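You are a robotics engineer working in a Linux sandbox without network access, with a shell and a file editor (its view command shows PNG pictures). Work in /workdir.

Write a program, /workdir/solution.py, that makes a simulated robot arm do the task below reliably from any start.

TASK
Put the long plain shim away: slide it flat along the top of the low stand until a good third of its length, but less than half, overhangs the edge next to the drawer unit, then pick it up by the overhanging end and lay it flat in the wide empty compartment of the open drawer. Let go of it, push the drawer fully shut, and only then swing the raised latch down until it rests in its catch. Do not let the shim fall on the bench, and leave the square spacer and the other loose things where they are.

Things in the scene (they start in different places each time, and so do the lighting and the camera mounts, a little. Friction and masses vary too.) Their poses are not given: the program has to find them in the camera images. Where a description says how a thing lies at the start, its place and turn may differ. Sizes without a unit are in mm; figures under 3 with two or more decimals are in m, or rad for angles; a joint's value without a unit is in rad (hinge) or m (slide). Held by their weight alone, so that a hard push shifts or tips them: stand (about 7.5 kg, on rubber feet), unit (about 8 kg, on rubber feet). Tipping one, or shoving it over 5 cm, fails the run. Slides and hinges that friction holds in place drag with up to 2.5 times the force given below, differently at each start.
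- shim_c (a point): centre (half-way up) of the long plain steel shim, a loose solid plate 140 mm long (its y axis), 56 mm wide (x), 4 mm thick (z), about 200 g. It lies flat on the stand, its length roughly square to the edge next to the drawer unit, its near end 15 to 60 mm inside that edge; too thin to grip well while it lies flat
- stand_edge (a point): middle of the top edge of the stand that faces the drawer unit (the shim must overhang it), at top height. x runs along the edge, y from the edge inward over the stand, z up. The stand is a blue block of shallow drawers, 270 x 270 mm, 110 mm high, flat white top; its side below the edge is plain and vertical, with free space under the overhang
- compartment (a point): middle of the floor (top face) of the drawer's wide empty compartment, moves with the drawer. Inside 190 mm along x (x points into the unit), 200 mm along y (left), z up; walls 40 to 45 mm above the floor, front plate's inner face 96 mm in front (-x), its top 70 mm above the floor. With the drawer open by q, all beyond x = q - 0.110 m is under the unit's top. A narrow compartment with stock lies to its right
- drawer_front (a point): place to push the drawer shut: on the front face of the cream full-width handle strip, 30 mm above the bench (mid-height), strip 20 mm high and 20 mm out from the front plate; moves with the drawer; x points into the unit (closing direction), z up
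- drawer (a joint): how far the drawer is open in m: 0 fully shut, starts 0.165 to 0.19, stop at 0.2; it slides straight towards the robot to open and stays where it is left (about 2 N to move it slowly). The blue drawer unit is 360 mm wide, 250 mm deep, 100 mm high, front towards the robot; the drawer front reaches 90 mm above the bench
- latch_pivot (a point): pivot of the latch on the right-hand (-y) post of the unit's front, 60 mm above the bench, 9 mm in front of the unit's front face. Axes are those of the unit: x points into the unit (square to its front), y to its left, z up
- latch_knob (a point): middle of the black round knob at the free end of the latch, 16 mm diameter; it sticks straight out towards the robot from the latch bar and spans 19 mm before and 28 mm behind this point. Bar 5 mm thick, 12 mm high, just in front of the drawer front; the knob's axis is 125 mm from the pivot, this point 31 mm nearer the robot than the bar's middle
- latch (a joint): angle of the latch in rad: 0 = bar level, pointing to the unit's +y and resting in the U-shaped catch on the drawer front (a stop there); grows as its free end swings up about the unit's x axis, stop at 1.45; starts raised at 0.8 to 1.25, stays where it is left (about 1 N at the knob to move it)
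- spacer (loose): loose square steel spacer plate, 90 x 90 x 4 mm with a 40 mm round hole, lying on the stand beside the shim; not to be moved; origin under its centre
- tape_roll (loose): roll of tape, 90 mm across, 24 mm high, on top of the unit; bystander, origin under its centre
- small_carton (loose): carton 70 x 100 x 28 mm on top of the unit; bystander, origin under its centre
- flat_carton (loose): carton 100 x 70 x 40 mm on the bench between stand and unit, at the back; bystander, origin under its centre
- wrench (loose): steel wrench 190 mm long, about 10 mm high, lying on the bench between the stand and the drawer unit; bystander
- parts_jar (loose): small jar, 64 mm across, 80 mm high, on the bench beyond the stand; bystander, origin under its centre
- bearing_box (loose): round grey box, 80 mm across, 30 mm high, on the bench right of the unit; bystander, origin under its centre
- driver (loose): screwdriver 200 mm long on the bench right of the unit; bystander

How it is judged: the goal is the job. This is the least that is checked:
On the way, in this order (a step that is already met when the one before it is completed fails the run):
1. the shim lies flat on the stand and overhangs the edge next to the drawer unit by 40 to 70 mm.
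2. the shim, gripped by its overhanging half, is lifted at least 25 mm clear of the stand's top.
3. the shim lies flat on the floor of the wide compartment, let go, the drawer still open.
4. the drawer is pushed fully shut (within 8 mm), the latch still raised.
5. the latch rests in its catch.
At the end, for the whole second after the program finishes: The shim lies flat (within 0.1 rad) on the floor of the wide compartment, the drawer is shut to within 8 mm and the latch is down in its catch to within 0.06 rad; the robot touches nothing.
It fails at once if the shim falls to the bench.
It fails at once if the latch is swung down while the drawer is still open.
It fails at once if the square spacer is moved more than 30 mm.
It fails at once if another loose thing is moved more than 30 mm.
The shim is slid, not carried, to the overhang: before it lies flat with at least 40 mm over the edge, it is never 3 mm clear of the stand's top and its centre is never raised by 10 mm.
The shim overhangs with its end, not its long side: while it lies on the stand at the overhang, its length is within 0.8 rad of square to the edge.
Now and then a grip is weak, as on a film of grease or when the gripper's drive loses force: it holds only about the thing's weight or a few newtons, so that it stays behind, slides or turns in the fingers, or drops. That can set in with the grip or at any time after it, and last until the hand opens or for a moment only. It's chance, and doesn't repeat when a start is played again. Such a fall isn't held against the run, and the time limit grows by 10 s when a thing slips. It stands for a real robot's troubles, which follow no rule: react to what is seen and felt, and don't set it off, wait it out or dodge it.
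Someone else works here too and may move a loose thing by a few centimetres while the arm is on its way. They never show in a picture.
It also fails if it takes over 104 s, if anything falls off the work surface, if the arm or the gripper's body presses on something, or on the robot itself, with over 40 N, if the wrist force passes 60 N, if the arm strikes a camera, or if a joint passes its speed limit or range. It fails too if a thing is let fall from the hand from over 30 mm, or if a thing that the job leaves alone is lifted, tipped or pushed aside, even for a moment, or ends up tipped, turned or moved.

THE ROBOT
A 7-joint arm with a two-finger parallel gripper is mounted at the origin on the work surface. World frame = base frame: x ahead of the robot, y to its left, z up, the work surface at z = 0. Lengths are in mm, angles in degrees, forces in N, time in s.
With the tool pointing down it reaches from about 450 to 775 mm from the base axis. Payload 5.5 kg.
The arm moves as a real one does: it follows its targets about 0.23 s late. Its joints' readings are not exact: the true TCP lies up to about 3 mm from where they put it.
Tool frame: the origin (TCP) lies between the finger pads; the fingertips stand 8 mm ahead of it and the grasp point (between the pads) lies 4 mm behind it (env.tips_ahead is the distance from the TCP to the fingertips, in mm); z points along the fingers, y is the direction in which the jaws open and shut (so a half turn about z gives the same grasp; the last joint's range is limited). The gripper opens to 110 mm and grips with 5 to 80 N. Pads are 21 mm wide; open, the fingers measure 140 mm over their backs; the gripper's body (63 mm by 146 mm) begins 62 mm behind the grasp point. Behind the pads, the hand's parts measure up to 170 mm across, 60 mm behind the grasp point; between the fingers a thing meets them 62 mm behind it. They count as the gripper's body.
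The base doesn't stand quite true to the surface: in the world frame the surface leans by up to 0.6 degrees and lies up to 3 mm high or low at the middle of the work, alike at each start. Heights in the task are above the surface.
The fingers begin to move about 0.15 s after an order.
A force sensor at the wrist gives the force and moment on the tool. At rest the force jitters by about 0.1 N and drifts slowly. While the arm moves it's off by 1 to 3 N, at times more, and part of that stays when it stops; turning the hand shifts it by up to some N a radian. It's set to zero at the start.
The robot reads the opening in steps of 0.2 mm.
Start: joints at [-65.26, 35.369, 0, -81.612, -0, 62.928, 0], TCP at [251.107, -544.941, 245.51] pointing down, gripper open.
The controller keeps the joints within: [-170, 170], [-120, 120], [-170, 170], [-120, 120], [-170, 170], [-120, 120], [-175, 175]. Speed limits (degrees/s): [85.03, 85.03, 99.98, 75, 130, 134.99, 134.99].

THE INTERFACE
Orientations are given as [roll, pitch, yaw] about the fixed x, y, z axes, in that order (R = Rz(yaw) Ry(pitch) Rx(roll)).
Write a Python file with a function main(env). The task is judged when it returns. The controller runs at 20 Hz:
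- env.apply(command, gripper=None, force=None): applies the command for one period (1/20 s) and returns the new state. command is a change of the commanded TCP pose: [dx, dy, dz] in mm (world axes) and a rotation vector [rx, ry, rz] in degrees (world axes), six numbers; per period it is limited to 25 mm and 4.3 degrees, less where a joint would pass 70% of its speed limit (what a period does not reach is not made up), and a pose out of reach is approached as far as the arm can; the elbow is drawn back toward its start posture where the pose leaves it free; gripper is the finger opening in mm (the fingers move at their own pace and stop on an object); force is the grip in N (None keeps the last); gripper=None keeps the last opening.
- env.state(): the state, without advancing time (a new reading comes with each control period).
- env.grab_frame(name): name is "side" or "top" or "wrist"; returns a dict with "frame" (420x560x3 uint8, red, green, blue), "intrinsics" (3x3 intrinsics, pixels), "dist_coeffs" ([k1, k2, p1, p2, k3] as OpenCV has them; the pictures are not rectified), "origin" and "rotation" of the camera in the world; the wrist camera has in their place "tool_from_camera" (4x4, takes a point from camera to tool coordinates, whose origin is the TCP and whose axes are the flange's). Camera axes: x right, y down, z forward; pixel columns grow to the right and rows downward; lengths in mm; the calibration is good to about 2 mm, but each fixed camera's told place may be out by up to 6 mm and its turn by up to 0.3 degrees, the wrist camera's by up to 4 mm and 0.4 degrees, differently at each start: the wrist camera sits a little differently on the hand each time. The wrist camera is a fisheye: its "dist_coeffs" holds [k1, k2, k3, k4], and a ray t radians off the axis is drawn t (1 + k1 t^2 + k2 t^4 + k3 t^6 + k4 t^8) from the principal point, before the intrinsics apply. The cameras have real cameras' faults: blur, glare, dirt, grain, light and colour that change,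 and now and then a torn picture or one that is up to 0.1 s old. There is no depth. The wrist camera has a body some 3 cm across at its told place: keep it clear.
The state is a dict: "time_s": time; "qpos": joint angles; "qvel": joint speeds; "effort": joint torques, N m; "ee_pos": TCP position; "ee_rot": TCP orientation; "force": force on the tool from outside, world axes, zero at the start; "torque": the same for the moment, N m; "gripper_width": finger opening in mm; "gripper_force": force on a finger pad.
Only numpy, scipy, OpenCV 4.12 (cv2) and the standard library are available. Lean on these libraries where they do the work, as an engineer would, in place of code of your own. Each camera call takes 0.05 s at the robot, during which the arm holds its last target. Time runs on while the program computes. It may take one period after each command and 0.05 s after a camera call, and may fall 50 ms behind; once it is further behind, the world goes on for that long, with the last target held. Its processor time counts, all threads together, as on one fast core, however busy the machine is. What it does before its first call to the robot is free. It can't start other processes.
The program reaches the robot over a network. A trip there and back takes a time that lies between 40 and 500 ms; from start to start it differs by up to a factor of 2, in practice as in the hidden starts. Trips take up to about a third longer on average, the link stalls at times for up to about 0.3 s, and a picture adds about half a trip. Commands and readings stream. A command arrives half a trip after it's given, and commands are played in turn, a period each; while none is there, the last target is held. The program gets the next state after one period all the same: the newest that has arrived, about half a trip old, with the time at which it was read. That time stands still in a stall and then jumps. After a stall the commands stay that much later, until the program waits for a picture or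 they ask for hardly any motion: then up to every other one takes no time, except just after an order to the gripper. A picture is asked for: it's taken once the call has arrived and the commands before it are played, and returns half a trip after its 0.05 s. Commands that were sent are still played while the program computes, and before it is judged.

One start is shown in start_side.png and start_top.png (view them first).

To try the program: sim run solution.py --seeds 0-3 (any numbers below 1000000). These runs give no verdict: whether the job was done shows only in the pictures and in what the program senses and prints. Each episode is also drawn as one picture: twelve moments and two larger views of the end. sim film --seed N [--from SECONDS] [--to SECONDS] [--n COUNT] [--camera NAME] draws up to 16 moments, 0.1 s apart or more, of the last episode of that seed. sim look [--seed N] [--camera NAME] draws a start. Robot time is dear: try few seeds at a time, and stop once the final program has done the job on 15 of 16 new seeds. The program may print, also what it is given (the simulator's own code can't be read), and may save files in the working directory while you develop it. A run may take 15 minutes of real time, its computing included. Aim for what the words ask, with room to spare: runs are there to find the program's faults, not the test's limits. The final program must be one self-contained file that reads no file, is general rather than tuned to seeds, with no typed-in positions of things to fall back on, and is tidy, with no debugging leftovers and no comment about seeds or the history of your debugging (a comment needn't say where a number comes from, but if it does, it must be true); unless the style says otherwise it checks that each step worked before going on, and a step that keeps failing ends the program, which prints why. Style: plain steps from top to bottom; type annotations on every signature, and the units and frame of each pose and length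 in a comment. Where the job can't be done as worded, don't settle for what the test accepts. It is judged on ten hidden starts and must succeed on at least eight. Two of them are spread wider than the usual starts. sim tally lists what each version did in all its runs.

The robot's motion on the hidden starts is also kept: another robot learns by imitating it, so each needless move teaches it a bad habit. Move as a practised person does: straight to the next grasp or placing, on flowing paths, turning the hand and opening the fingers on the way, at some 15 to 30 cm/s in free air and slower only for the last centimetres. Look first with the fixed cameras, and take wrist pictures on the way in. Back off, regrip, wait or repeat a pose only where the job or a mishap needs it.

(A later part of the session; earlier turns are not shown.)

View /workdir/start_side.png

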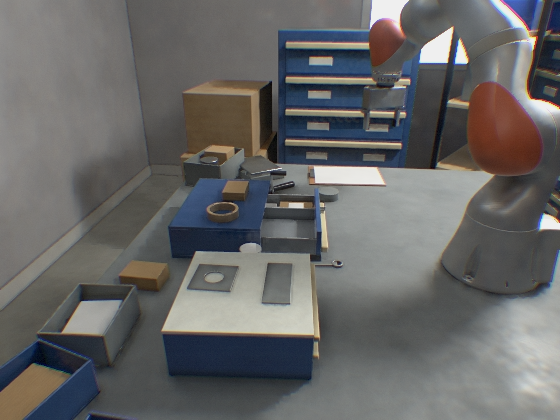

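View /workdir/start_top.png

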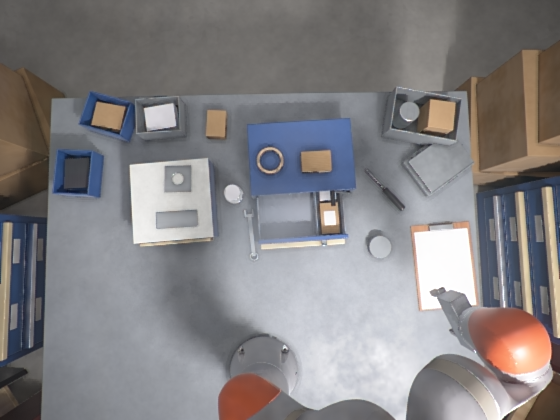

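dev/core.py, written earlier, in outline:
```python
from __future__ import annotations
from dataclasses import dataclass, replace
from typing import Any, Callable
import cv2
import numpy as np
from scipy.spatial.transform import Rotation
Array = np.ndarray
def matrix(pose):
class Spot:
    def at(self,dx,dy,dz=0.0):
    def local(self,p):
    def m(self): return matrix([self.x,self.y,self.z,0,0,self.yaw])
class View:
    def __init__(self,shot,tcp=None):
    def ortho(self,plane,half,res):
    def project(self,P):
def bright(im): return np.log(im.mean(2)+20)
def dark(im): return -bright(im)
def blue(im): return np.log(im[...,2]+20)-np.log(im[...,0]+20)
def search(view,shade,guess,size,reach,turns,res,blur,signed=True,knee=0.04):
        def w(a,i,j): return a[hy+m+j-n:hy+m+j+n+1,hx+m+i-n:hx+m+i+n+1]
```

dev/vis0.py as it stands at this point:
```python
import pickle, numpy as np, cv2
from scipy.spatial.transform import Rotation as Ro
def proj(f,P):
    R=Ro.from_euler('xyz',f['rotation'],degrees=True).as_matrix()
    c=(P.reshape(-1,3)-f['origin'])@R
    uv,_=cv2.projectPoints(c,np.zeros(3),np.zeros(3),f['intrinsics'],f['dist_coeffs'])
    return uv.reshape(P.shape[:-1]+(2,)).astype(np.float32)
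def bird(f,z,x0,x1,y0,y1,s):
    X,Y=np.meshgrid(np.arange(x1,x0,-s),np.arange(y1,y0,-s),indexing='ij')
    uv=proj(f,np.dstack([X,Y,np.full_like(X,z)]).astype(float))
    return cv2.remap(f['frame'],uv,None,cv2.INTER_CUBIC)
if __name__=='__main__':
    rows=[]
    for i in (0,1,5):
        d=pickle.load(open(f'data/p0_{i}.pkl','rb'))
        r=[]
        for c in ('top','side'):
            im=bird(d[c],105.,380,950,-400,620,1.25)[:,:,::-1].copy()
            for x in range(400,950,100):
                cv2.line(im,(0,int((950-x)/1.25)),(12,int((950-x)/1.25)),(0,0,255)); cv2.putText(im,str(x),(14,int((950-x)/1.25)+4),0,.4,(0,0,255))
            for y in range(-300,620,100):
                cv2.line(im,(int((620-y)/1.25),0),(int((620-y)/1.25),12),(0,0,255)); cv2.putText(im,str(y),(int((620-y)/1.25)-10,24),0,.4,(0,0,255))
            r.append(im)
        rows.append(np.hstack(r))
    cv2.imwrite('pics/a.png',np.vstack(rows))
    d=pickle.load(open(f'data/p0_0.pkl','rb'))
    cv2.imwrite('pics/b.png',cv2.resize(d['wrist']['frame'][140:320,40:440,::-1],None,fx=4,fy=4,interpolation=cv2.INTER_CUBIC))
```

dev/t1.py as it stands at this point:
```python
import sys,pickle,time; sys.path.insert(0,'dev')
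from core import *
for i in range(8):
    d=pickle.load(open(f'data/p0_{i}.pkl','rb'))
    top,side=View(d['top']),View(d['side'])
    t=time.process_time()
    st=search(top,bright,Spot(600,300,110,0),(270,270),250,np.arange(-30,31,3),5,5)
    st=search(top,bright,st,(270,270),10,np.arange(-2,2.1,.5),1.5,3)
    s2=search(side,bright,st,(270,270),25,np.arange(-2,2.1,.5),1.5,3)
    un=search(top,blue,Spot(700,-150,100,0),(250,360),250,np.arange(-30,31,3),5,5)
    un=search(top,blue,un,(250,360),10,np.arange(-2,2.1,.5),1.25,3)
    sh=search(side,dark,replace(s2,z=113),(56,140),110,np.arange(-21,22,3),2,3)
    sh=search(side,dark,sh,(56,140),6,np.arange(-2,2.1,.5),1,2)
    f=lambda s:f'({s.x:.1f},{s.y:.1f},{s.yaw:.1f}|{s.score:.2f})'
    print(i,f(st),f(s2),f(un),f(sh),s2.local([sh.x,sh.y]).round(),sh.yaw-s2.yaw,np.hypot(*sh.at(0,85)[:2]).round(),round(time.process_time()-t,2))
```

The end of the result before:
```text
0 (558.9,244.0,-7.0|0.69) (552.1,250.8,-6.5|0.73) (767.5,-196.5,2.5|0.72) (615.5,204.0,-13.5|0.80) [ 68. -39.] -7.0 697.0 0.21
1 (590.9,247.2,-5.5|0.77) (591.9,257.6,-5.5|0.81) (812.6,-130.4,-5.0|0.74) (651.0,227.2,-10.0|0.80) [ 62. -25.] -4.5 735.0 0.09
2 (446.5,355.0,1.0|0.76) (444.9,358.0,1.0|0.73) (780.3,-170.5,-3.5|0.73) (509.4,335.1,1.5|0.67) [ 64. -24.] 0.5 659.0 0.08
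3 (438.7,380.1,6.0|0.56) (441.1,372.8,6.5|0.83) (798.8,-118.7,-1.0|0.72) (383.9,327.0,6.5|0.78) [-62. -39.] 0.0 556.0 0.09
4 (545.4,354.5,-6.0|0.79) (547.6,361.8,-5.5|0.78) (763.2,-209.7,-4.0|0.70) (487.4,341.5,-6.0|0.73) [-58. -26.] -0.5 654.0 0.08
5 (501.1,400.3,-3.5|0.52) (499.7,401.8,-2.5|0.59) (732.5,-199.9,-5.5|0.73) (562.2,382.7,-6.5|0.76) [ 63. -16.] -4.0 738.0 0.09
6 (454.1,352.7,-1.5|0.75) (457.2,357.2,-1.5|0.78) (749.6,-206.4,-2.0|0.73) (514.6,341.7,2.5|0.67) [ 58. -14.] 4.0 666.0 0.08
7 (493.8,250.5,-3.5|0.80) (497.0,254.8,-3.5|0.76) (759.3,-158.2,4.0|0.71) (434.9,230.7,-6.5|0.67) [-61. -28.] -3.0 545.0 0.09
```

```bash
cd /workdir; cat > dev/arm.py <<'E'
LOG=[];SHOTS=[]
class Arm:
    def __init__(self,env):
        self.env=env; self.state=env.state()
        self.target=self.pose(); self.target[3:5]=180,0
        self.target=self.pose()
    def pose(self):
        r=self.state['ee_rot']; return np.r_[self.state['ee_pos'],r[0]%360,r[1],(r[2]+90)%360-90]
    def step(self,pose,gripper=None,force=None):
        turn=Rotation.from_euler('xyz',pose[3:],degrees=True)*Rotation.from_euler('xyz',self.target[3:],degrees=True).inv()
        self.state=self.env.apply(np.r_[pose[:3]-self.target[:3],turn.as_rotvec(degrees=True)],gripper=gripper,force=force)
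        self.target=np.array(pose,float); LOG.append((self.target.copy(),self.state))
    def hold(self,t,**k):
        for _ in range(int(round(t*20))): self.step(self.target,**k)
    def move(self,*legs,until=None,**k):
        P=[self.target];T=[0.]
        for pose,speed in legs:
            d=np.array(pose,float)-P[-1]
            T.append(T[-1]+max(np.linalg.norm(d[:3])/speed,np.linalg.norm(d[3:])/60,1e-3)); P.append(np.array(pose,float))
        P=np.array(P); w=np.hanning(9)[1:-1]; w/=w.sum()
        t=np.arange(-5,T[-1]*20+7)/20
        path=np.column_stack([np.convolve(np.interp(t,T,P[:,j]),w,'valid') for j in range(6)])
        for p in path:
            self.step(p,**k)
            if until and until(): return True
        return False
    def look(self,name,tag=''):
        f=self.env.grab_frame(name); self.state=self.env.state()
        SHOTS.append((tag,name,f,self.pose(),self.target.copy(),self.state['time_s']))
        return View(f,self.pose())
E
cat > dev/p1_main.py <<'E'
import pickle
def main(env):
    try: run(env)
    finally: pickle.dump((LOG,SHOTS),open('/workdir/data/p1.pkl','wb'))
def run(env):
    a=Arm(env); top=a.look('top'); side=a.look('side')
    st=search(top,bright,Spot(600,300,110,0),(270,270),250,np.arange(-30,31,3),5,5)
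    st=search(top,bright,st,(270,270),10,np.arange(-2,2.1,.5),1.5,3)
    s2=search(side,bright,st,(270,270),25,np.arange(-2,2.1,.5),1.5,3)
    un=search(top,blue,Spot(700,-150,100,0),(250,360),250,np.arange(-30,31,3),5,5)
    un=search(top,blue,un,(250,360),10,np.arange(-2,2.1,.5),1.25,3)
    sh=search(side,dark,replace(s2,z=113),(56,140),110,np.arange(-21,22,3),2,3)
    sh=search(side,dark,sh,(56,140),6,np.arange(-2,2.1,.5),1,2)
    P=lambda p,yaw:np.r_[p,180,0,yaw]
    a.move((P([450,-380,250],105),250),(P(un.at(-210,50,150),90+un.yaw),250)); a.hold(.5); a.look('wrist','overdrawer')
    a.move((P(sh.at(0,85,70),90+sh.yaw),250),gripper=24); a.look('wrist','above0'); a.hold(.5); v=a.look('wrist','above')
    sw=search(v,dark,sh,(56,140),20,np.arange(-3,3.1,.5),1,2,False)
    stw=search(v,bright,st,(270,270),20,np.arange(-3,3.1,.5),1,2)
    print(st,s2,stw,sh,sw,sep='\n'); sh=sw
    a.move((P(sh.at(0,90,20),90+sh.yaw),100)); a.hold(.4)
    f0=a.state['force'].copy()
    hit=a.move((P(sh.at(0,90,-6),90+sh.yaw),6),until=lambda:a.state['force'][2]-f0[2]>3)
    z=a.state['ee_pos'][2]; print('touch',hit,z,a.target[2],a.state['time_s'])
    a.hold(1.0); print(a.state['ee_pos'],a.state['force'])
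    a.look('wrist','touch')
    def Q(dy,dz): 
        p=P(sh.at(0,dy),90+sh.yaw); p[2]=z+dz; return p
    a.move((Q(90,1.5),20)); a.hold(.3)
    gap=stw.local(sh.at(0,-70))[1]+135; d=gap+57; print('gap',gap)
    a.move((Q(80.5-d,1.5),60)); a.hold(.5); a.look('wrist','pushed'); a.look('side','pushed');a.look('top','pushed')
    a.move((Q(84-d,15),60),(Q(-35-d,25),150),gripper=76); a.hold(.3); a.look('wrist','pregrasp')
    a.move((Q(-35-d,-4),50)); a.hold(.3); a.hold(1.0,gripper=0,force=60); print(a.state)
    a.look('wrist','grasped')
    a.move((Q(-35-d,35),100)); a.hold(.5); a.look('wrist','lifted'); a.look('side','lifted'); print(a.state)
    c=un.at(-125-85,52-35,60)
    a.move((P(c,90+un.yaw),200)); a.hold(.5); a.look('wrist','overcomp'); a.look('side','overcomp'); a.look('top','overcomp')
    c[2]=42; a.move((P(c,90+un.yaw),100)); a.hold(.3); f0=a.state['force'].copy()
    c[2]=18; hit=a.move((P(c,90+un.yaw),6),until=lambda:a.state['force'][2]-f0[2]>3)
    z=a.state['ee_pos'][2]; print('touch',hit,z,a.target[2],a.state['time_s'])
    c[2]=z+.5; a.move((P(c,90+un.yaw),30)); a.look('wrist','down'); a.hold(.8,gripper=68)
    c[2]=130; a.move((P(c,90+un.yaw),150)); a.hold(.3); a.look('wrist','released')
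    c=un.at(-125-235,30,30); a.move((P(c,180+un.yaw),150),gripper=0); a.hold(.4); a.look('wrist','front'); a.look('side','front'); a.look('top','front')
E
cat dev/core.py dev/arm.py dev/p1_main.py > dev/p1.py; sim run dev/p1.py --seeds 0
```

```text
seed 0: stopped at 12.67 s: the force at the wrist passed 60 N (12.67 s, 0.17 s of it while the program computed)
  peaks (forces smoothed over 0.04 s; joint_speed as a share of its limit): {'wrist_N': 60.09, 'joint_speed': 0.37}
  printed:
    Spot(x=np.float64(558.9200258660512), y=np.float64(243.98718249227147), z=np.float64(110.0), yaw=np.float64(-7.0), score=0.6885086894035339)
    Spot(x=np.float64(552.1474562310842), y=np.float64(250.7976377295903), z=np.float64(110.0), yaw=np.float64(-6.5), score=0.7291410565376282)
    Spot(x=np.float64(553.0866182996084), y=np.float64(245.7109447043437), z=np.float64(110.0), yaw=np.float64(-7.0), score=0.6086695194244385)
    Spot(x=np.float64(615.5147010977001), y=np.float64(203.972513298209), z=np.float64(113.0), yaw=np.float64(-13.5), score=0.8028398752212524)
    Spot(x=np.float64(620.2361662146923), y=np.float64(197.75095664821964), z=np.float64(113.0), yaw=np.float64(-13.0), score=0.2520199716091156)
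    touch True 116.49805234829407 113.5 12.1333
seed 0 drawn, picture: /workdir/pics/film_9_0.png
1 run
```

```bash
cd /workdir; ls -la data/p1.pkl; cat > dev/l.py <<'E'
import pickle,sys,numpy as np
np.set_printoptions(precision=2,suppress=True,linewidth=200)
L,S=pickle.load(open(sys.argv[1],'rb'))[:2]
for t,s in L:
    if float(sys.argv[2])<=s['time_s']<=float(sys.argv[3]): print(f"{s['time_s']:.2f}",t[:3],s['ee_pos'],s['force'],s['torque'],round(s['gripper_width'],1),round(s['gripper_force'],1))
E
python dev/l.py data/p1.pkl 9 13
```

View /workdir/pics/film_9_0.png

```text
-rw-r--r-- 1 agent agent 3658784 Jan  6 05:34 data/p1.pkl
9.02 [640.48 285.44 132.1 ] [640.44 285.47 133.21] [ 0.66 -0.33  0.15] [-0.   -0.02 -0.  ] 24.0 0.0
9.07 [640.48 285.44 131.8 ] [640.41 285.45 133.07] [ 0.56 -0.46  0.05] [-0.01 -0.01 -0.  ] 24.0 0.0
9.14 [640.48 285.44 131.5 ] [640.45 285.43 133.03] [ 0.64 -0.3   0.19] [-0.01 -0.02 -0.  ] 24.0 0.0
9.20 [640.48 285.44 131.2 ] [640.45 285.51 133.  ] [ 0.62 -0.43  0.06] [-0.   -0.01 -0.  ] 24.0 0.0
9.23 [640.48 285.44 130.9 ] [640.48 285.46 133.  ] [ 0.56 -0.36  0.1 ] [-0.01 -0.01  0.01] 24.0 0.0
9.26 [640.48 285.44 130.6 ] [640.48 285.44 132.91] [ 0.57 -0.41  0.17] [-0.   -0.01  0.  ] 24.0 0.0
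9.34 [640.48 285.44 130.3 ] [640.44 285.49 132.7 ] [ 0.75 -0.29  0.11] [-0.   -0.02  0.  ] 24.0 0.0
9.39 [640.48 285.44 130.  ] [640.46 285.45 132.5 ] [ 0.49 -0.31  0.24] [-0.   -0.02  0.  ] 24.0 0.0
9.44 [640.48 285.44 129.7 ] [640.47 285.43 132.3 ] [ 0.53 -0.28  0.41] [-0.   -0.02  0.  ] 24.0 0.0
9.45 [640.48 285.44 129.4 ] [640.49 285.49 132.29] [ 0.65 -0.33  0.19] [-0.01 -0.01  0.  ] 24.0 0.0
9.52 [640.48 285.44 129.1 ] [640.46 285.46 131.92] [ 0.59 -0.39 -0.01] [-0.   -0.02  0.01] 24.0 0.0
9.58 [640.48 285.44 128.8 ] [640.47 285.43 131.57] [ 0.73 -0.41  0.08] [-0.01 -0.02 -0.  ] 24.0 0.0
9.63 [640.48 285.44 128.5 ] [640.46 285.44 131.28] [ 0.88 -0.48  0.15] [-0.01 -0.02  0.  ] 24.0 0.0
9.69 [640.48 285.44 128.2 ] [640.48 285.43 130.96] [ 0.76 -0.43  0.1 ] [-0.01 -0.02 -0.  ] 24.0 0.0
9.74 [640.48 285.44 127.9 ] [640.49 285.47 130.66] [ 0.54 -0.51  0.12] [-0.   -0.02  0.01] 24.0 0.0
9.79 [640.48 285.44 127.6 ] [640.48 285.45 130.34] [ 0.54 -0.4   0.13] [-0.01 -0.02  0.01] 24.0 0.0
9.82 [640.48 285.44 127.3 ] [640.45 285.47 130.2 ] [ 0.75 -0.46 -0.  ] [-0.01 -0.02  0.  ] 24.0 0.0
9.87 [640.48 285.44 127.  ] [640.45 285.48 129.92] [ 0.6  -0.53  0.05] [-0.01 -0.02 -0.  ] 24.0 0.0
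9.94 [640.48 285.44 126.7 ] [640.45 285.46 129.47] [ 0.64 -0.35  0.08] [-0.01 -0.02  0.  ] 24.0 0.0
9.99 [640.48 285.44 126.4 ] [640.47 285.45 129.18] [ 0.49 -0.28  0.11] [-0.01 -0.01  0.01] 24.0 0.0
10.05 [640.48 285.44 126.1 ] [640.45 285.47 128.81] [ 0.54 -0.32  0.08] [-0.01 -0.01  0.  ] 24.0 0.0
10.09 [640.48 285.44 125.8 ] [640.44 285.46 128.55] [ 0.69 -0.43  0.23] [-0.01 -0.01  0.  ] 24.0 0.0
10.12 [640.48 285.44 125.5 ] [640.48 285.47 128.45] [ 0.88 -0.45  0.11] [-0.   -0.02 -0.  ] 24.0 0.0
10.17 [640.48 285.44 125.2 ] [640.45 285.47 128.14] [ 0.53 -0.15  0.18] [ 0.   -0.02  0.  ] 24.0 0.0
10.24 [640.48 285.44 124.9 ] [640.47 285.46 127.69] [ 0.49 -0.26  0.31] [-0.   -0.01  0.01] 24.0 0.0
10.28 [640.48 285.44 124.6 ] [640.47 285.45 127.41] [ 0.69 -0.47  0.12] [-0.   -0.01  0.  ] 24.0 0.0
10.34 [640.48 285.44 124.3 ] [640.47 285.47 127.06] [ 0.71 -0.51  0.04] [-0.   -0.02 -0.01] 24.0 0.0
10.38 [640.48 285.44 124.  ] [640.46 285.46 126.83] [ 0.63 -0.42  0.13] [-0.   -0.01  0.  ] 24.0 0.0
10.43 [640.48 285.44 123.7 ] [640.47 285.49 126.6 ] [ 0.85 -0.41  0.19] [-0.01 -0.01  0.  ] 24.0 0.0
10.49 [640.48 285.44 123.4 ] [640.47 285.46 126.16] [ 0.74 -0.51  0.1 ] [-0.   -0.02 -0.  ] 24.0 0.0
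10.53 [640.48 285.44 123.1 ] [640.48 285.45 125.94] [ 0.8  -0.36  0.2 ] [-0.01 -0.01  0.  ] 24.0 0.0
10.58 [640.48 285.44 122.8 ] [640.46 285.49 125.63] [ 0.66 -0.38  0.23] [-0.   -0.02 -0.  ] 24.0 0.0
10.65 [640.48 285.44 122.5 ] [640.45 285.44 125.22] [ 0.84 -0.45  0.33] [-0.01 -0.02 -0.  ] 24.0 0.0
10.69 [640.48 285.44 122.2 ] [640.46 285.45 124.96] [ 0.91 -0.43  0.43] [-0.   -0.02  0.  ] 24.0 0.0
10.74 [640.48 285.44 121.9 ] [640.45 285.42 124.68] [ 0.81 -0.54  0.3 ] [-0.01 -0.02 -0.01] 24.0 0.0
10.78 [640.48 285.44 121.6 ] [640.47 285.49 124.43] [ 0.45 -0.56  0.22] [-0.   -0.02 -0.  ] 24.0 0.0
10.82 [640.48 285.44 121.3 ] [640.49 285.48 124.25] [ 0.61 -0.54  0.14] [-0.   -0.01  0.  ] 24.0 0.0
10.87 [640.48 285.44 121.  ] [640.45 285.48 123.92] [ 0.54 -0.43  0.22] [ 0.   -0.01 -0.  ] 24.0 0.0
10.94 [640.48 285.44 120.7 ] [640.48 285.45 123.49] [ 0.77 -0.44  0.09] [-0.   -0.01 -0.  ] 24.0 0.0
11.00 [640.48 285.44 120.4 ] [640.45 285.45 123.12] [ 0.85 -0.31 -0.08] [ 0.01 -0.02 -0.01] 24.0 0.0
11.03 [640.48 285.44 120.1 ] [640.45 285.47 122.99] [ 0.73 -0.4   0.21] [ 0.   -0.02 -0.  ] 24.0 0.0
11.07 [640.48 285.44 119.8 ] [640.45 285.46 122.68] [ 0.63 -0.27 -0.15] [-0.   -0.02 -0.  ] 24.0 0.0
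11.15 [640.48 285.44 119.5 ] [640.48 285.47 122.26] [ 0.49 -0.32 -0.07] [-0.   -0.02 -0.  ] 24.0 0.0
11.20 [640.48 285.44 119.2 ] [640.44 285.5  121.91] [ 0.48 -0.21 -0.06] [-0.01 -0.01 -0.  ] 24.0 0.0
11.24 [640.48 285.44 118.9 ] [640.47 285.48 121.69] [ 0.61 -0.25 -0.1 ] [-0.01 -0.02 -0.  ] 24.0 0.0
11.24 [640.48 285.44 118.6 ] [640.47 285.48 121.69] [ 0.61 -0.25 -0.1 ] [-0.01 -0.02 -0.  ] 24.0 0.0
11.29 [640.48 285.44 118.3 ] [640.45 285.47 121.37] [ 0.42 -0.45 -0.04] [-0.   -0.02 -0.  ] 24.0 0.0
11.38 [640.48 285.44 118.  ] [640.45 285.47 120.84] [ 0.43 -0.48 -0.01] [-0.   -0.01 -0.  ] 24.0 0.0
11.43 [640.48 285.44 117.7 ] [640.41 285.48 120.47] [ 0.61 -0.35 -0.2 ] [-0.   -0.02  0.  ] 24.0 0.0
11.48 [640.48 285.44 117.4 ] [640.47 285.44 120.22] [ 0.57 -0.29 -0.27] [-0.   -0.02  0.  ] 24.0 0.0
11.54 [640.48 285.44 117.1 ] [640.46 285.48 119.89] [ 0.61 -0.46 -0.2 ] [-0.01 -0.02  0.  ] 24.0 0.0
11.59 [640.48 285.44 116.8 ] [640.46 285.45 119.58] [ 0.55 -0.2   0.15] [ 0.   -0.02  0.  ] 24.0 0.0
11.64 [640.48 285.44 116.5 ] [640.46 285.46 119.26] [ 0.54 -0.47  0.39] [-0.   -0.01 -0.  ] 24.0 0.0
11.68 [640.48 285.44 116.2 ] [640.47 285.46 119.02] [ 0.66 -0.45  0.31] [-0.   -0.02 -0.  ] 24.0 0.0
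11.73 [640.48 285.44 115.9 ] [640.51 285.43 118.74] [ 0.94 -0.47  0.11] [-0.01 -0.02  0.  ] 24.0 0.0
11.77 [640.48 285.44 115.6 ] [640.46 285.48 118.54] [ 0.64 -0.51  0.1 ] [-0.   -0.02  0.  ] 24.0 0.0
11.82 [640.48 285.44 115.3 ] [640.42 285.49 118.2 ] [ 0.64 -0.47  0.01] [ 0.01 -0.02  0.  ] 24.0 0.0
11.85 [640.48 285.44 115.  ] [640.45 285.42 117.99] [ 0.61 -0.48  0.16] [-0.   -0.02  0.01] 24.0 0.0
11.95 [640.48 285.44 114.7 ] [640.43 285.47 117.4 ] [ 1.09 -0.42 -0.12] [-0.   -0.02 -0.  ] 24.0 0.0
11.98 [640.48 285.44 114.4 ] [640.46 285.43 117.23] [ 0.95 -0.34  0.08] [-0.   -0.03 -0.  ] 24.0 0.0
12.03 [640.48 285.44 114.1 ] [640.46 285.42 116.99] [ 0.76 -0.52 -0.13] [-0.01 -0.02 -0.01] 24.0 0.0
12.07 [640.48 285.44 113.8 ] [640.46 285.46 116.74] [ 0.91 -0.45 -0.06] [-0.01 -0.02  0.  ] 24.0 0.0
12.13 [640.48 285.44 113.5 ] [640.49 285.5  116.5 ] [-1.08 -1.38  8.32] [-0.14  0.51  0.03] 24.0 4.2
12.18 [640.48 285.44 113.5 ] [640.49 285.45 116.38] [-2.66 -2.17 14.03] [-0.28  0.94  0.05] 24.0 7.0
12.23 [640.48 285.44 113.5 ] [640.51 285.51 116.3 ] [-4.26 -2.96 19.68] [-0.43  1.38  0.07] 24.0 9.8
12.29 [640.48 285.44 113.5 ] [640.54 285.53 116.2 ] [-6.25 -3.99 26.38] [-0.6   1.9   0.09] 24.0 13.2
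12.34 [640.48 285.44 113.5 ] [640.58 285.53 116.17] [-7.78 -4.82 32.19] [-0.75  2.33  0.11] 24.0 16.1
12.38 [640.48 285.44 113.5 ] [640.6  285.52 116.07] [-9.22 -5.38 37.04] [-0.88  2.7   0.12] 24.2 18.5
12.41 [640.48 285.44 113.5 ] [640.62 285.5  116.05] [-10.15  -5.88  39.9 ] [-0.96  2.92  0.14] 24.2 19.9
12.46 [640.48 285.44 113.5 ] [640.64 285.5  115.97] [-11.93  -6.83  46.04] [-1.13  3.4   0.16] 24.2 23.0
12.55 [640.48 285.44 113.5 ] [640.67 285.56 115.9 ] [-14.37  -8.2   53.72] [-1.37  4.04  0.19] 24.2 26.8
```

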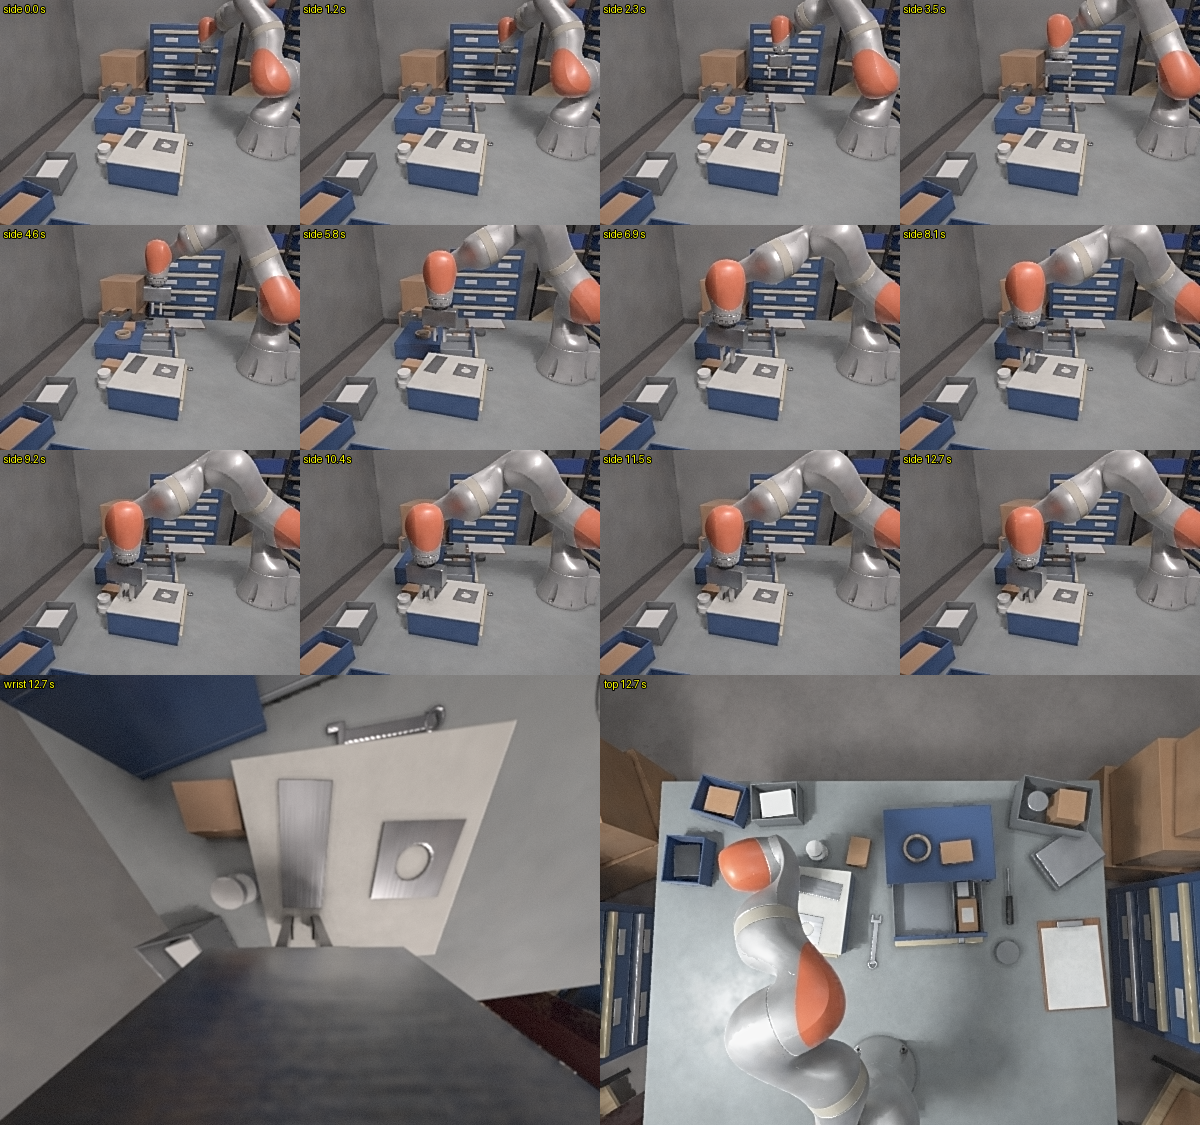

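```bash
cd /workdir; cat > dev/shots.py <<'E'
import pickle,sys,numpy as np,cv2
L,S=pickle.load(open(sys.argv[1],'rb'))[:2]
sel=sys.argv[2].split(',') if len(sys.argv)>2 else None
ims=[]
for i,(tag,name,f,pose,tg,t) in enumerate(S):
    print(i,tag,name,np.round(pose,1),np.round(tg,1),round(t,2))
    if (sel and str(i) in sel) or (not sel and name=='wrist'):
        im=f['frame'][:,:,::-1].copy(); cv2.putText(im,f'{i} {tag} {t:.1f}',(5,15),0,.5,(0,255,255)); ims.append(im)
while len(ims)%3: ims.append(ims[0]*0)
cv2.imwrite('pics/a.png',np.vstack([np.hstack(ims[i:i+3]) for i in range(0,len(ims),3)]))
E
python dev/shots.py data/p1.pkl; python dev/l.py data/p1.pkl 0 9 | awk 'NR%3==0'
```

View /workdir/pics/a.png

```text
0  top [ 2.511e+02 -5.449e+02  2.455e+02  1.800e+02  1.000e-01  1.147e+02] [ 2.511e+02 -5.450e+02  2.455e+02  1.800e+02  1.000e-01  1.147e+02] 0.26
1  side [ 2.511e+02 -5.449e+02  2.455e+02  1.800e+02  1.000e-01  1.147e+02] [ 2.511e+02 -5.450e+02  2.455e+02  1.800e+02  1.000e-01  1.147e+02] 0.62
2 overdrawer wrist [ 555.5 -155.8  250.   180.    -0.    92.5] [ 555.5 -155.7  250.   180.     0.    92.5] 3.93
3 above0 wrist [634.6 281.3 183.8 180.   -0.   76.7] [635.4 286.6 183.  180.    0.   76.5] 6.53
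4 above wrist [635.4 286.6 183.  180.   -0.   76.5] [635.4 286.6 183.  180.    0.   76.5] 7.42
0.86 [ 256.64 -540.38  245.65] [ 251.1  -544.92  245.5 ] [-0.03 -0.12  0.08] [ 0.  0. -0.] 110.4 0.0
1.03 [ 279.99 -521.02  246.17] [ 251.12 -544.94  245.5 ] [-0.    0.04  0.11] [-0.    0.01  0.  ] 110.4 0.0
1.17 [ 308.84 -497.08  246.82] [ 252.21 -544.03  245.54] [-0.85 -0.8  -0.28] [-0.04  0.06  0.  ] 110.4 0.0
1.32 [ 337.7  -473.15  247.47] [ 262.66 -535.48  245.74] [-2.14 -0.89 -0.29] [-0.07  0.09 -0.  ] 110.4 0.0
1.49 [ 366.56 -449.21  248.12] [ 287.07 -515.83  246.31] [-0.15  0.21  0.16] [-0.03  0.02  0.  ] 110.4 0.0
1.61 [ 395.42 -425.27  248.77] [ 307.89 -498.84  246.78] [-0.18  1.22  0.7 ] [-0.01  0.01  0.  ] 110.4 0.0
1.79 [ 424.23 -401.29  249.42] [ 342.06 -470.7   247.57] [ 0.06  1.22 -0.46] [ 0.06 -0.07 -0.01] 110.4 0.0
1.91 [ 449.8  -374.81  249.9 ] [ 361.35 -454.52  247.98] [ 0.15 -0.64  0.16] [-0.02  0.02  0.  ] 110.4 0.0
2.08 [ 467.71 -342.38  250.  ] [ 391.11 -429.98  248.67] [-0.12 -0.25 -0.31] [-0.01  0.01 -0.01] 110.4 0.0
2.22 [ 483.67 -308.45  250.  ] [ 417.34 -407.67  249.24] [-0.74 -1.12  0.35] [-0.02 -0.01  0.  ] 110.4 0.0
2.36 [ 499.64 -274.52  250.  ] [ 441.21 -382.55  249.66] [ 0.25 -0.33 -0.37] [-0.04 -0.05 -0.  ] 110.4 0.0
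2.52 [ 515.61 -240.59  250.  ] [ 463.59 -348.26  249.88] [-0.73 -0.65 -0.1 ] [-0.02 -0.03 -0.  ] 110.4 0.0
2.64 [ 531.58 -206.66  250.  ] [ 477.18 -322.64  249.97] [ 0.32 -0.29 -0.23] [-0.01 -0.02 -0.  ] 110.4 0.0
2.80 [ 546.93 -174.05  250.  ] [ 494.55 -287.22  250.  ] [ 1.17 -0.13 -1.16] [-0.01 -0.01  0.  ] 110.4 0.0
2.93 [ 554.92 -157.07  250.  ] [ 508.85 -257.18  250.  ] [0.44 0.48 0.16] [ 0.01 -0.01 -0.  ] 110.4 0.0
3.14 [ 555.55 -155.74  250.  ] [ 530.97 -210.29  250.03] [0.49 0.27 0.19] [ 0.01 -0.01  0.  ] 110.4 0.0
3.28 [ 555.55 -155.74  250.  ] [ 544.   -182.1   249.99] [ 1.6   0.93 -0.19] [ 0.1  -0.07 -0.  ] 110.4 0.0
3.42 [ 555.55 -155.74  250.  ] [ 551.16 -165.98  249.98] [0.1  1.01 0.4 ] [ 0.08 -0.04 -0.  ] 110.4 0.0
3.59 [ 555.55 -155.74  250.  ] [ 554.47 -158.23  249.99] [ 0.35  0.46 -0.11] [ 0.03 -0.02  0.  ] 110.4 0.0
4.12 [ 556.8  -148.76  248.94] [ 555.51 -155.77  250.01] [ 0.38 -0.27 -0.08] [-0.   -0.01  0.  ] 110.4 0.0
4.28 [ 562.13 -119.24  244.47] [ 555.51 -155.72  249.96] [ 0.39 -0.24  0.07] [-0.   -0.01  0.  ] 110.4 0.0
4.41 [568.72 -82.74 238.94] [ 555.81 -154.23  249.76] [-0.19 -0.98  0.11] [-0.08  0.   -0.  ] 87.6 0.0
4.57 [575.3  -46.23 233.41] [ 558.14 -142.02  247.88] [ 0.58 -1.66 -0.27] [-0.11  0.    0.  ] 31.1 0.0
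4.72 [581.89  -9.73 227.89] [ 562.87 -117.48  244.16] [-0.07 -1.65  0.24] [-0.05 -0.01  0.  ] 24.4 0.0
4.87 [588.47  26.77 222.36] [568.86 -86.01 239.42] [ 0.92 -1.12  0.31] [-0.03 -0.    0.01] 24.0 0.0
5.02 [595.06  63.27 216.83] [575.32 -51.1  234.13] [ 1.23 -1.17 -0.26] [-0.01 -0.02  0.  ] 24.0 0.0
5.13 [601.65  99.77 211.3 ] [580.41 -23.17 229.88] [-1.01 -0.74 -1.62] [-0.01 -0.01  0.  ] 24.0 0.0
5.32 [608.23 136.27 205.77] [588.53  21.12 223.24] [ 1.02 -0.54 -1.33] [-0.01 -0.01 -0.  ] 24.0 0.0
5.45 [614.82 172.77 200.24] [594.38  53.57 218.32] [ 0.08 -0.45  0.38] [ 0.   -0.01 -0.  ] 24.0 0.0
5.58 [621.4  209.27 194.72] [600.25  85.98 213.45] [-0.06 -0.32  0.86] [-0.02 -0.01  0.  ] 24.0 0.0
5.78 [627.99 245.77 189.19] [608.71 132.58 206.41] [ 0.76 -1.44  0.27] [-0.   -0.02  0.01] 24.0 0.0
5.92 [633.61 276.93 184.47] [614.95 167.05 201.2 ] [ 1.2  -0.87  0.88] [-0.01 -0.02 -0.  ] 24.0 0.0
6.07 [635.33 286.46 183.02] [621.61 203.59 195.73] [0.53 0.46 0.59] [-0.   -0.02 -0.  ] 24.0 0.0
6.62 [635.36 286.62 183.  ] [634.93 283.95 183.36] [ 0.63  0.19 -0.08] [ 0.02 -0.02 -0.  ] 24.0 0.0
6.78 [635.36 286.62 183.  ] [635.21 285.94 183.07] [ 0.59 -0.3  -0.07] [ 0.01 -0.02 -0.  ] 24.0 0.0
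6.92 [635.36 286.62 183.  ] [635.31 286.44 183.01] [ 0.45 -0.25  0.01] [ 0.01 -0.02 -0.  ] 24.0 0.0
7.54 [635.38 286.62 182.82] [635.34 286.65 183.01] [ 0.64 -0.08  0.02] [-0.   -0.02  0.  ] 24.0 0.0
7.69 [635.97 286.48 177.04] [635.34 286.63 182.99] [ 0.75 -0.2  -0.04] [-0.   -0.02  0.  ] 24.0 0.0
7.84 [637.4  286.15 163.11] [635.36 286.64 182.91] [ 0.7  -0.27  0.13] [-0.   -0.01 -0.  ] 24.0 0.0
7.99 [638.92 285.8  148.19] [635.53 286.64 181.65] [ 0.14 -0.59  0.65] [ 0.   -0.02  0.  ] 24.0 0.0
8.10 [640.17 285.52 136.02] [636.   286.56 177.48] [ 0.72 -0.15  1.09] [ 0.   -0.01 -0.  ] 24.0 0.0
8.28 [640.48 285.44 133.01] [637.31 286.27 164.6 ] [ 0.86 -0.32  0.29] [-0.   -0.01 -0.  ] 24.0 0.0
8.43 [640.48 285.44 133.  ] [638.76 285.95 150.36] [ 0.13 -0.85 -0.12] [-0.   -0.02 -0.  ] 24.0 0.0
8.60 [640.48 285.44 133.  ] [639.82 285.58 138.99] [ 0.89 -0.7  -0.92] [-0.01 -0.02 -0.  ] 24.0 0.0
8.73 [640.48 285.44 133.  ] [640.21 285.5  135.1 ] [ 1.04 -0.29  0.02] [-0.   -0.02 -0.  ] 24.0 0.0
8.89 [640.48 285.44 132.83] [640.39 285.45 133.56] [ 0.61 -0.41  0.  ] [-0.01 -0.02  0.  ] 24.0 0.0
```

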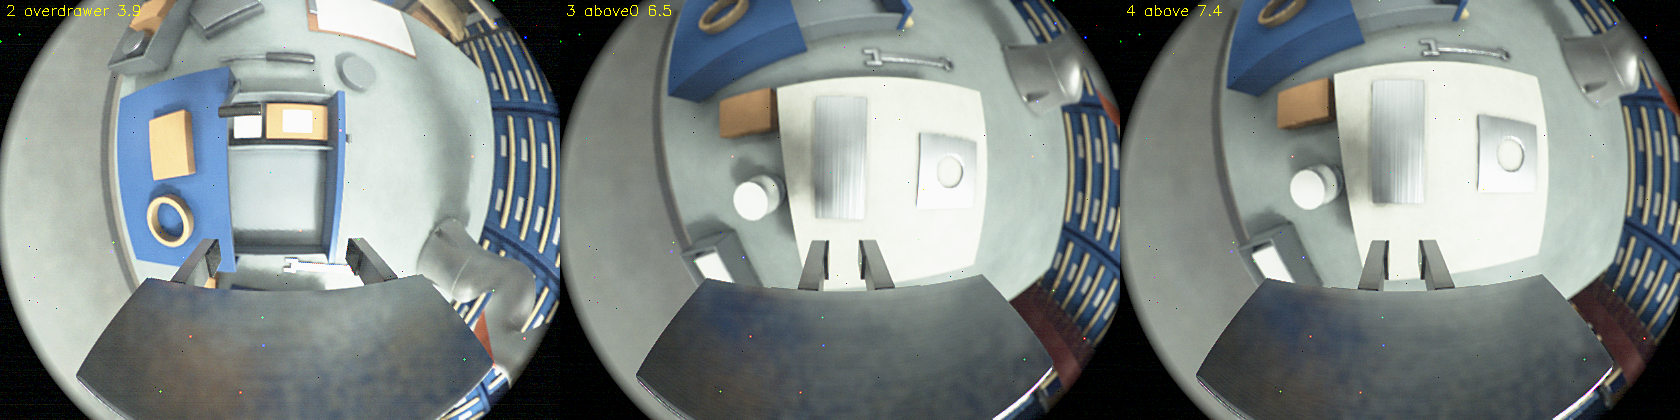

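```bash
cd /workdir; cat > dev/t2.py <<'E'
import sys,pickle,time; sys.path.insert(0,'dev')
from core import *
L,S=pickle.load(open('data/p1.pkl','rb'))
def line(v,im,a,b,sc,col=(0,0,255)):
    P=np.linspace(a,b,20); uv=(v.project(P)+.5)*sc-.5
    cv2.polylines(im,[np.round(uv*16).astype(np.int32)],False,col,1,cv2.LINE_AA,4)
out=[]
for i,w in ((2,110),(4,24)):
    tag,name,f,pose,tg,t=S[i]
    sc=3; im=cv2.resize(f['frame'][:,:,::-1],None,fx=sc,fy=sc,interpolation=cv2.INTER_CUBIC)
    v=View(f,np.zeros(6))
    for s in (-1,1):
        line(v,im,[-31.5,73*s,-66],[-31.5,73*s,-120],sc); line(v,im,[-31.5,73*s,-66],[-31.5,0,-66],sc)
        for y in (w/2,w/2+15): line(v,im,[-10.5,y*s,8],[-10.5,y*s,-50],sc)
        line(v,im,[-10.5,w/2*s,8],[-10.5,(w/2+15)*s,8],sc); line(v,im,[-10.5,w/2*s,8],[10.5,w/2*s,8],sc); line(v,im,[10.5,w/2*s,8],[10.5,w/2*s,-16],sc)
    v=View(f,pose)
    if i==4:
        draw(v,Spot(620.2,197.75,113,-13),(56,140),im,sc); draw(v,Spot(553.1,245.7,110,-7),(270,270),im,sc)
    else:
        draw(v,Spot(767.5,-196.5,100,2.5),(250,360),im,sc)
    out.append(im[150:1200,150:1550])
cv2.imwrite('pics/a.png',out[0]);cv2.imwrite('pics/b.png',out[1])
E
python dev/t2.py
```

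View /workdir/pics/a.png

View /workdir/pics/b.png

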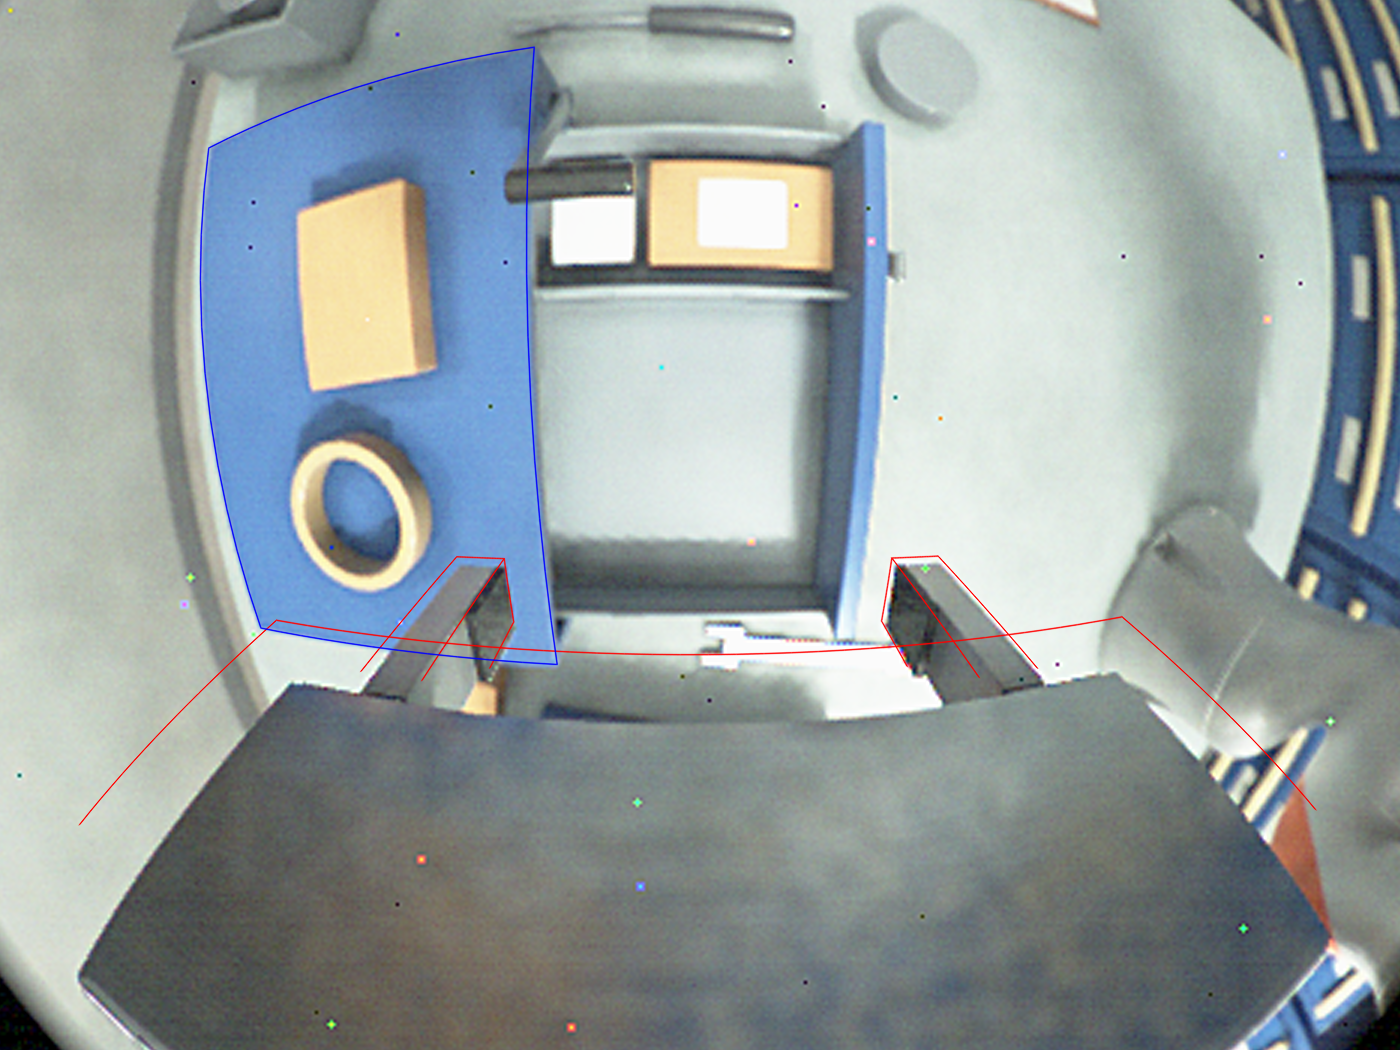

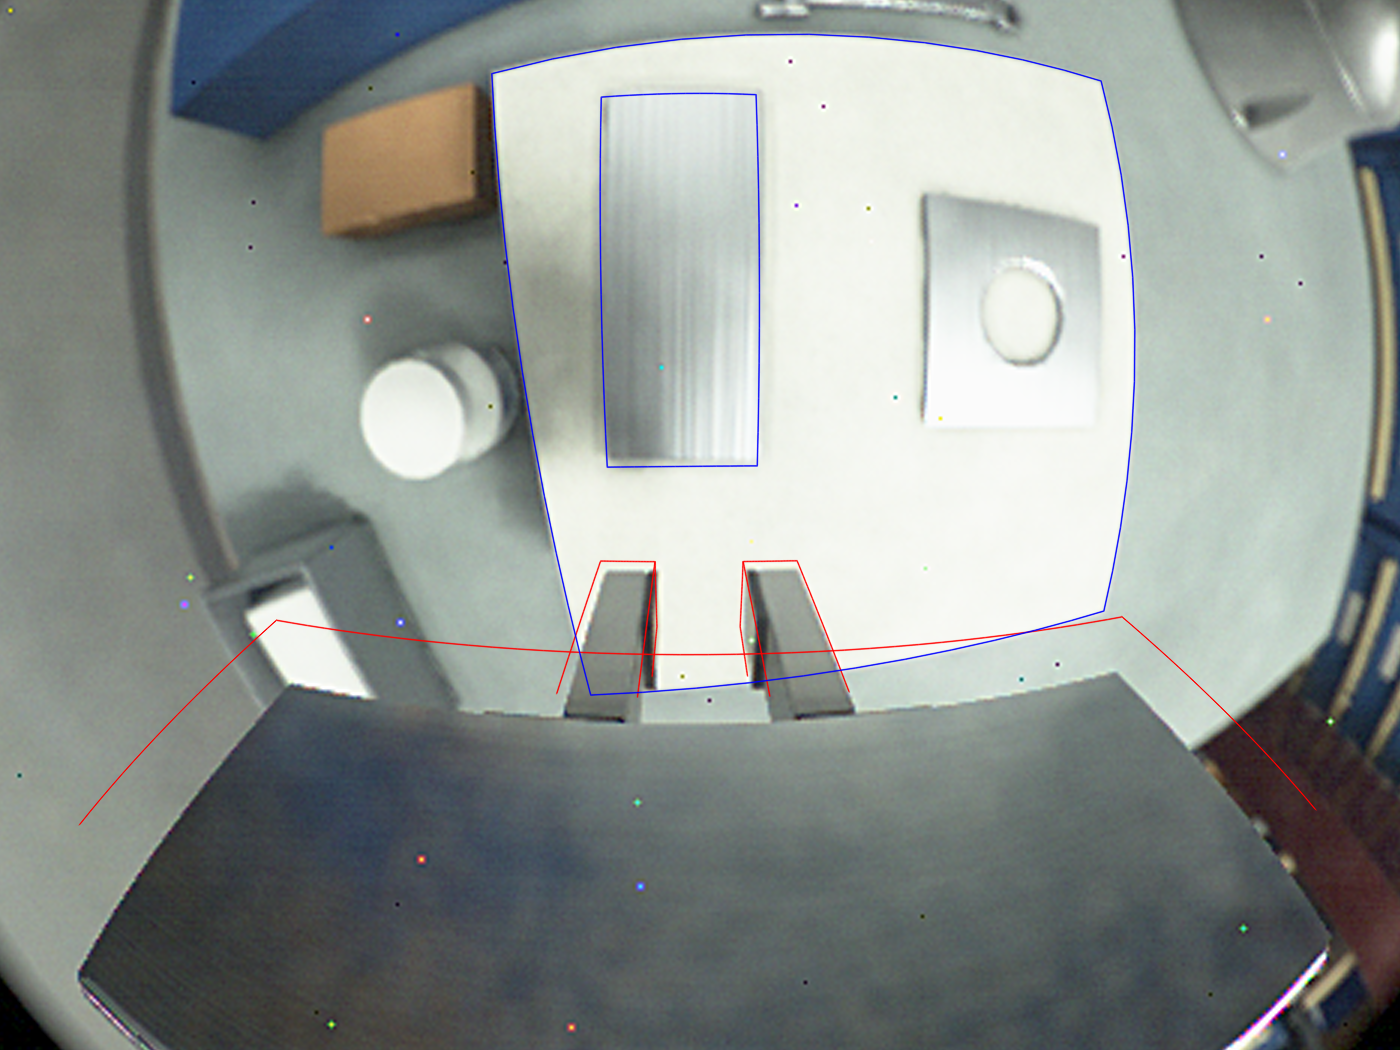

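```bash
cd /workdir; cat >> dev/arm.py <<'E'
    def settle(self,tol=3,**k):
        for _ in range(20):
            if np.linalg.norm(self.state['ee_pos']-self.target[:3])<tol: return
            self.step(self.target,**k)
    def touch(self,d,travel,lead=1.1,lim=3,vmax=8):
        d=np.array(d,float); self.settle(1.0); p0=self.target.copy(); f0=self.state['force'].copy(); s=0
        while True:
            seen=(self.state['ee_pos']-p0[:3])@d; f=-(self.state['force']-f0)@d
            if f>lim:
                p=p0.copy(); p[:3]+=d*(seen-1.5); hit=self.state['ee_pos'].copy(); self.step(p); print('touch',hit.round(2),round(f,1),self.state['time_s']); return hit
            if seen>travel: print('no touch'); return None
            s=min(s+vmax/20,seen+lead); p=p0.copy(); p[:3]+=d*s; self.step(p)
E
cat > dev/p2_main.py <<'E'
import pickle,os
def main(env):
    try: run(env)
    finally:
        i=0
        while os.path.exists(f'/workdir/data/p2_{i}.pkl'): i+=1
        pickle.dump((LOG,SHOTS),open(f'/workdir/data/p2_{i}.pkl','wb')); print('saved',i)
def run(env):
    a=Arm(env); top=a.look('top'); side=a.look('side')
    st=search(top,bright,Spot(600,300,110,0),(270,270),250,np.arange(-30,31,3),5,5)
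    st=search(top,bright,st,(270,270),10,np.arange(-2,2.1,.5),1.5,3)
    s2=search(side,bright,st,(270,270),25,np.arange(-2,2.1,.5),1.5,3)
    un=search(top,blue,Spot(700,-150,100,0),(250,360),250,np.arange(-30,31,3),5,5)
    un=search(top,blue,un,(250,360),10,np.arange(-2,2.1,.5),1.25,3)
    sh=search(side,dark,replace(s2,z=113),(56,140),110,np.arange(-21,22,3),2,3)
    sh=search(side,dark,sh,(56,140),6,np.arange(-2,2.1,.5),1,2)
    pl=search(top,blue,Spot(*un.at(-125-178,0,-10),un.yaw),(12,300),25,[0],1,2)
    F=lambda s:f'({s.x:.1f},{s.y:.1f},{s.yaw:.1f}|{s.score:.2f})'
    P=lambda p,yaw:np.r_[p,180,0,yaw]
    a.move((P([470,-360,250],105),250),(P(un.at(-210,50,150),90+un.yaw),250),(P(sh.at(0,85,70),90+sh.yaw),250),gripper=24); a.settle(); v=a.look('wrist','above')
    stw=search(v,bright,st,(270,270),20,np.arange(-3,3.1,.5),1,2)
    sh=Spot(*stw.at(*s2.local([sh.x,sh.y]),3),sh.yaw-s2.yaw+stw.yaw)
    sw=search(v,dark,sh,(56,140),40,np.arange(-3,3.1,.5),1,1.5,False,.01)
    print(F(st),F(s2),F(stw),F(sh),F(sw),F(un),F(pl),un.local([pl.x,pl.y]))
    if sw.score>.3: sh=sw
    dx=stw.x-st.x; dy=stw.y-st.y; un=replace(un,x=un.x+dx,y=un.y+dy); pl=replace(pl,x=pl.x+dx,y=pl.y+dy)
    a.move((P(sh.at(0,92,9),90+sh.yaw),100))
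    z=a.touch([0,0,-1],12)[2]
    def Q(dy,dz): 
        p=P(sh.at(0,dy),90+sh.yaw); p[2]=z+dz; return p
    gap=stw.local(sh.at(0,-70))[1]+135; d=gap+57; print('gap',gap)
    a.move((Q(80.5-d,1.5),70)); a.settle(); a.look('wrist','pushed'); a.look('side','pushed')
    a.move((Q(84-d,15),60),(Q(-35-d,25),150),gripper=76)
    a.move((Q(-35-d,-3),80)); a.settle(); a.hold(.7,gripper=0,force=60); print(a.state['gripper_width'],a.state['gripper_force'])
    a.move((Q(-35-d,35),100)); a.settle(); a.look('wrist','lifted'); a.look('side','lifted')
    mid=(un.local([pl.x,pl.y])[0]+6+50-125-73)/2
    c=un.at(mid,52-35,45)
    a.move((P(c,90+un.yaw),200)); a.settle(); v=a.look('wrist','overcomp'); a.look('side','overcomp')
    c[2]=z-90+5; a.move((P(c,90+un.yaw),120))
    z2=a.touch([0,0,-1],12)[2]
    a.hold(.5); a.hold(.5,gripper=66)
    c[2]=130; a.move((P(c,90+un.yaw),150)); a.settle(); v=a.look('wrist','released'); a.look('side','released')
    uw=search(v,blue,un,(250,360),15,np.arange(-2,2.1,.5),1.25,3); print('unit',F(un),F(uw))
    fx=un.local([pl.x,pl.y])[0]-26-10.5-12
    a.move((P(un.at(fx,30,25),130+un.yaw),150),(P(un.at(fx,30,-55),180+un.yaw),150),gripper=0); a.settle(); a.look('wrist','front')
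    a.move((P(un.at(-125-30.5-14,30,-55),180+un.yaw),120))
    h=a.touch(un.at(1,0)-un.at(0,0),30,lead=1.5,lim=12)
    print('shut at',un.local(h))
    a.move((P(un.at(-125-50,30,-55),180+un.yaw),120),(P(un.at(-125-60,-20,110),180+un.yaw),200),(P(un.at(-125-45,-100,125),180+un.yaw),200),gripper=50); a.settle(); a.look('wrist','knob'); a.look('side','knob'); a.look('top','knob')
E
cat dev/core.py dev/arm.py dev/p2_main.py > dev/p2.py; sim run dev/p2.py --seeds 0
```

```text
seed 0: ran (50.6 s, 0.19 s of it while the program computed)
  peaks (forces smoothed over 0.04 s; joint_speed as a share of its limit): {'wrist_N': 20.56, 'joint_speed': 0.38}
  printed:
    (558.9,244.0,-7.0|0.69) (552.1,250.8,-6.5|0.73) (553.2,246.7,-7.0|0.61) (616.2,199.3,-14.0|0.00) (618.1,198.8,-15.0|0.41) (767.5,-196.5,2.5|0.72) (464.2,-195.8,2.5|0.59) [-303.   14.]
    touch [641.9  287.68 116.52] 4.7 10.3583
    gap 26.05213897911416
    55.104 59.93761830031872
    touch [ 538.74 -186.52   26.3 ] 12.6 26.0417
    unit (761.8,-193.8,2.5|0.72) (763.2,-197.5,2.0|0.55)
    touch [ 609.11 -170.39   44.58] 12.3 45.7667
    shut at [-151.53975336   30.06034167]
    saved 0
seed 0 drawn, picture: /workdir/pics/film_10_0.png
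1 run
```

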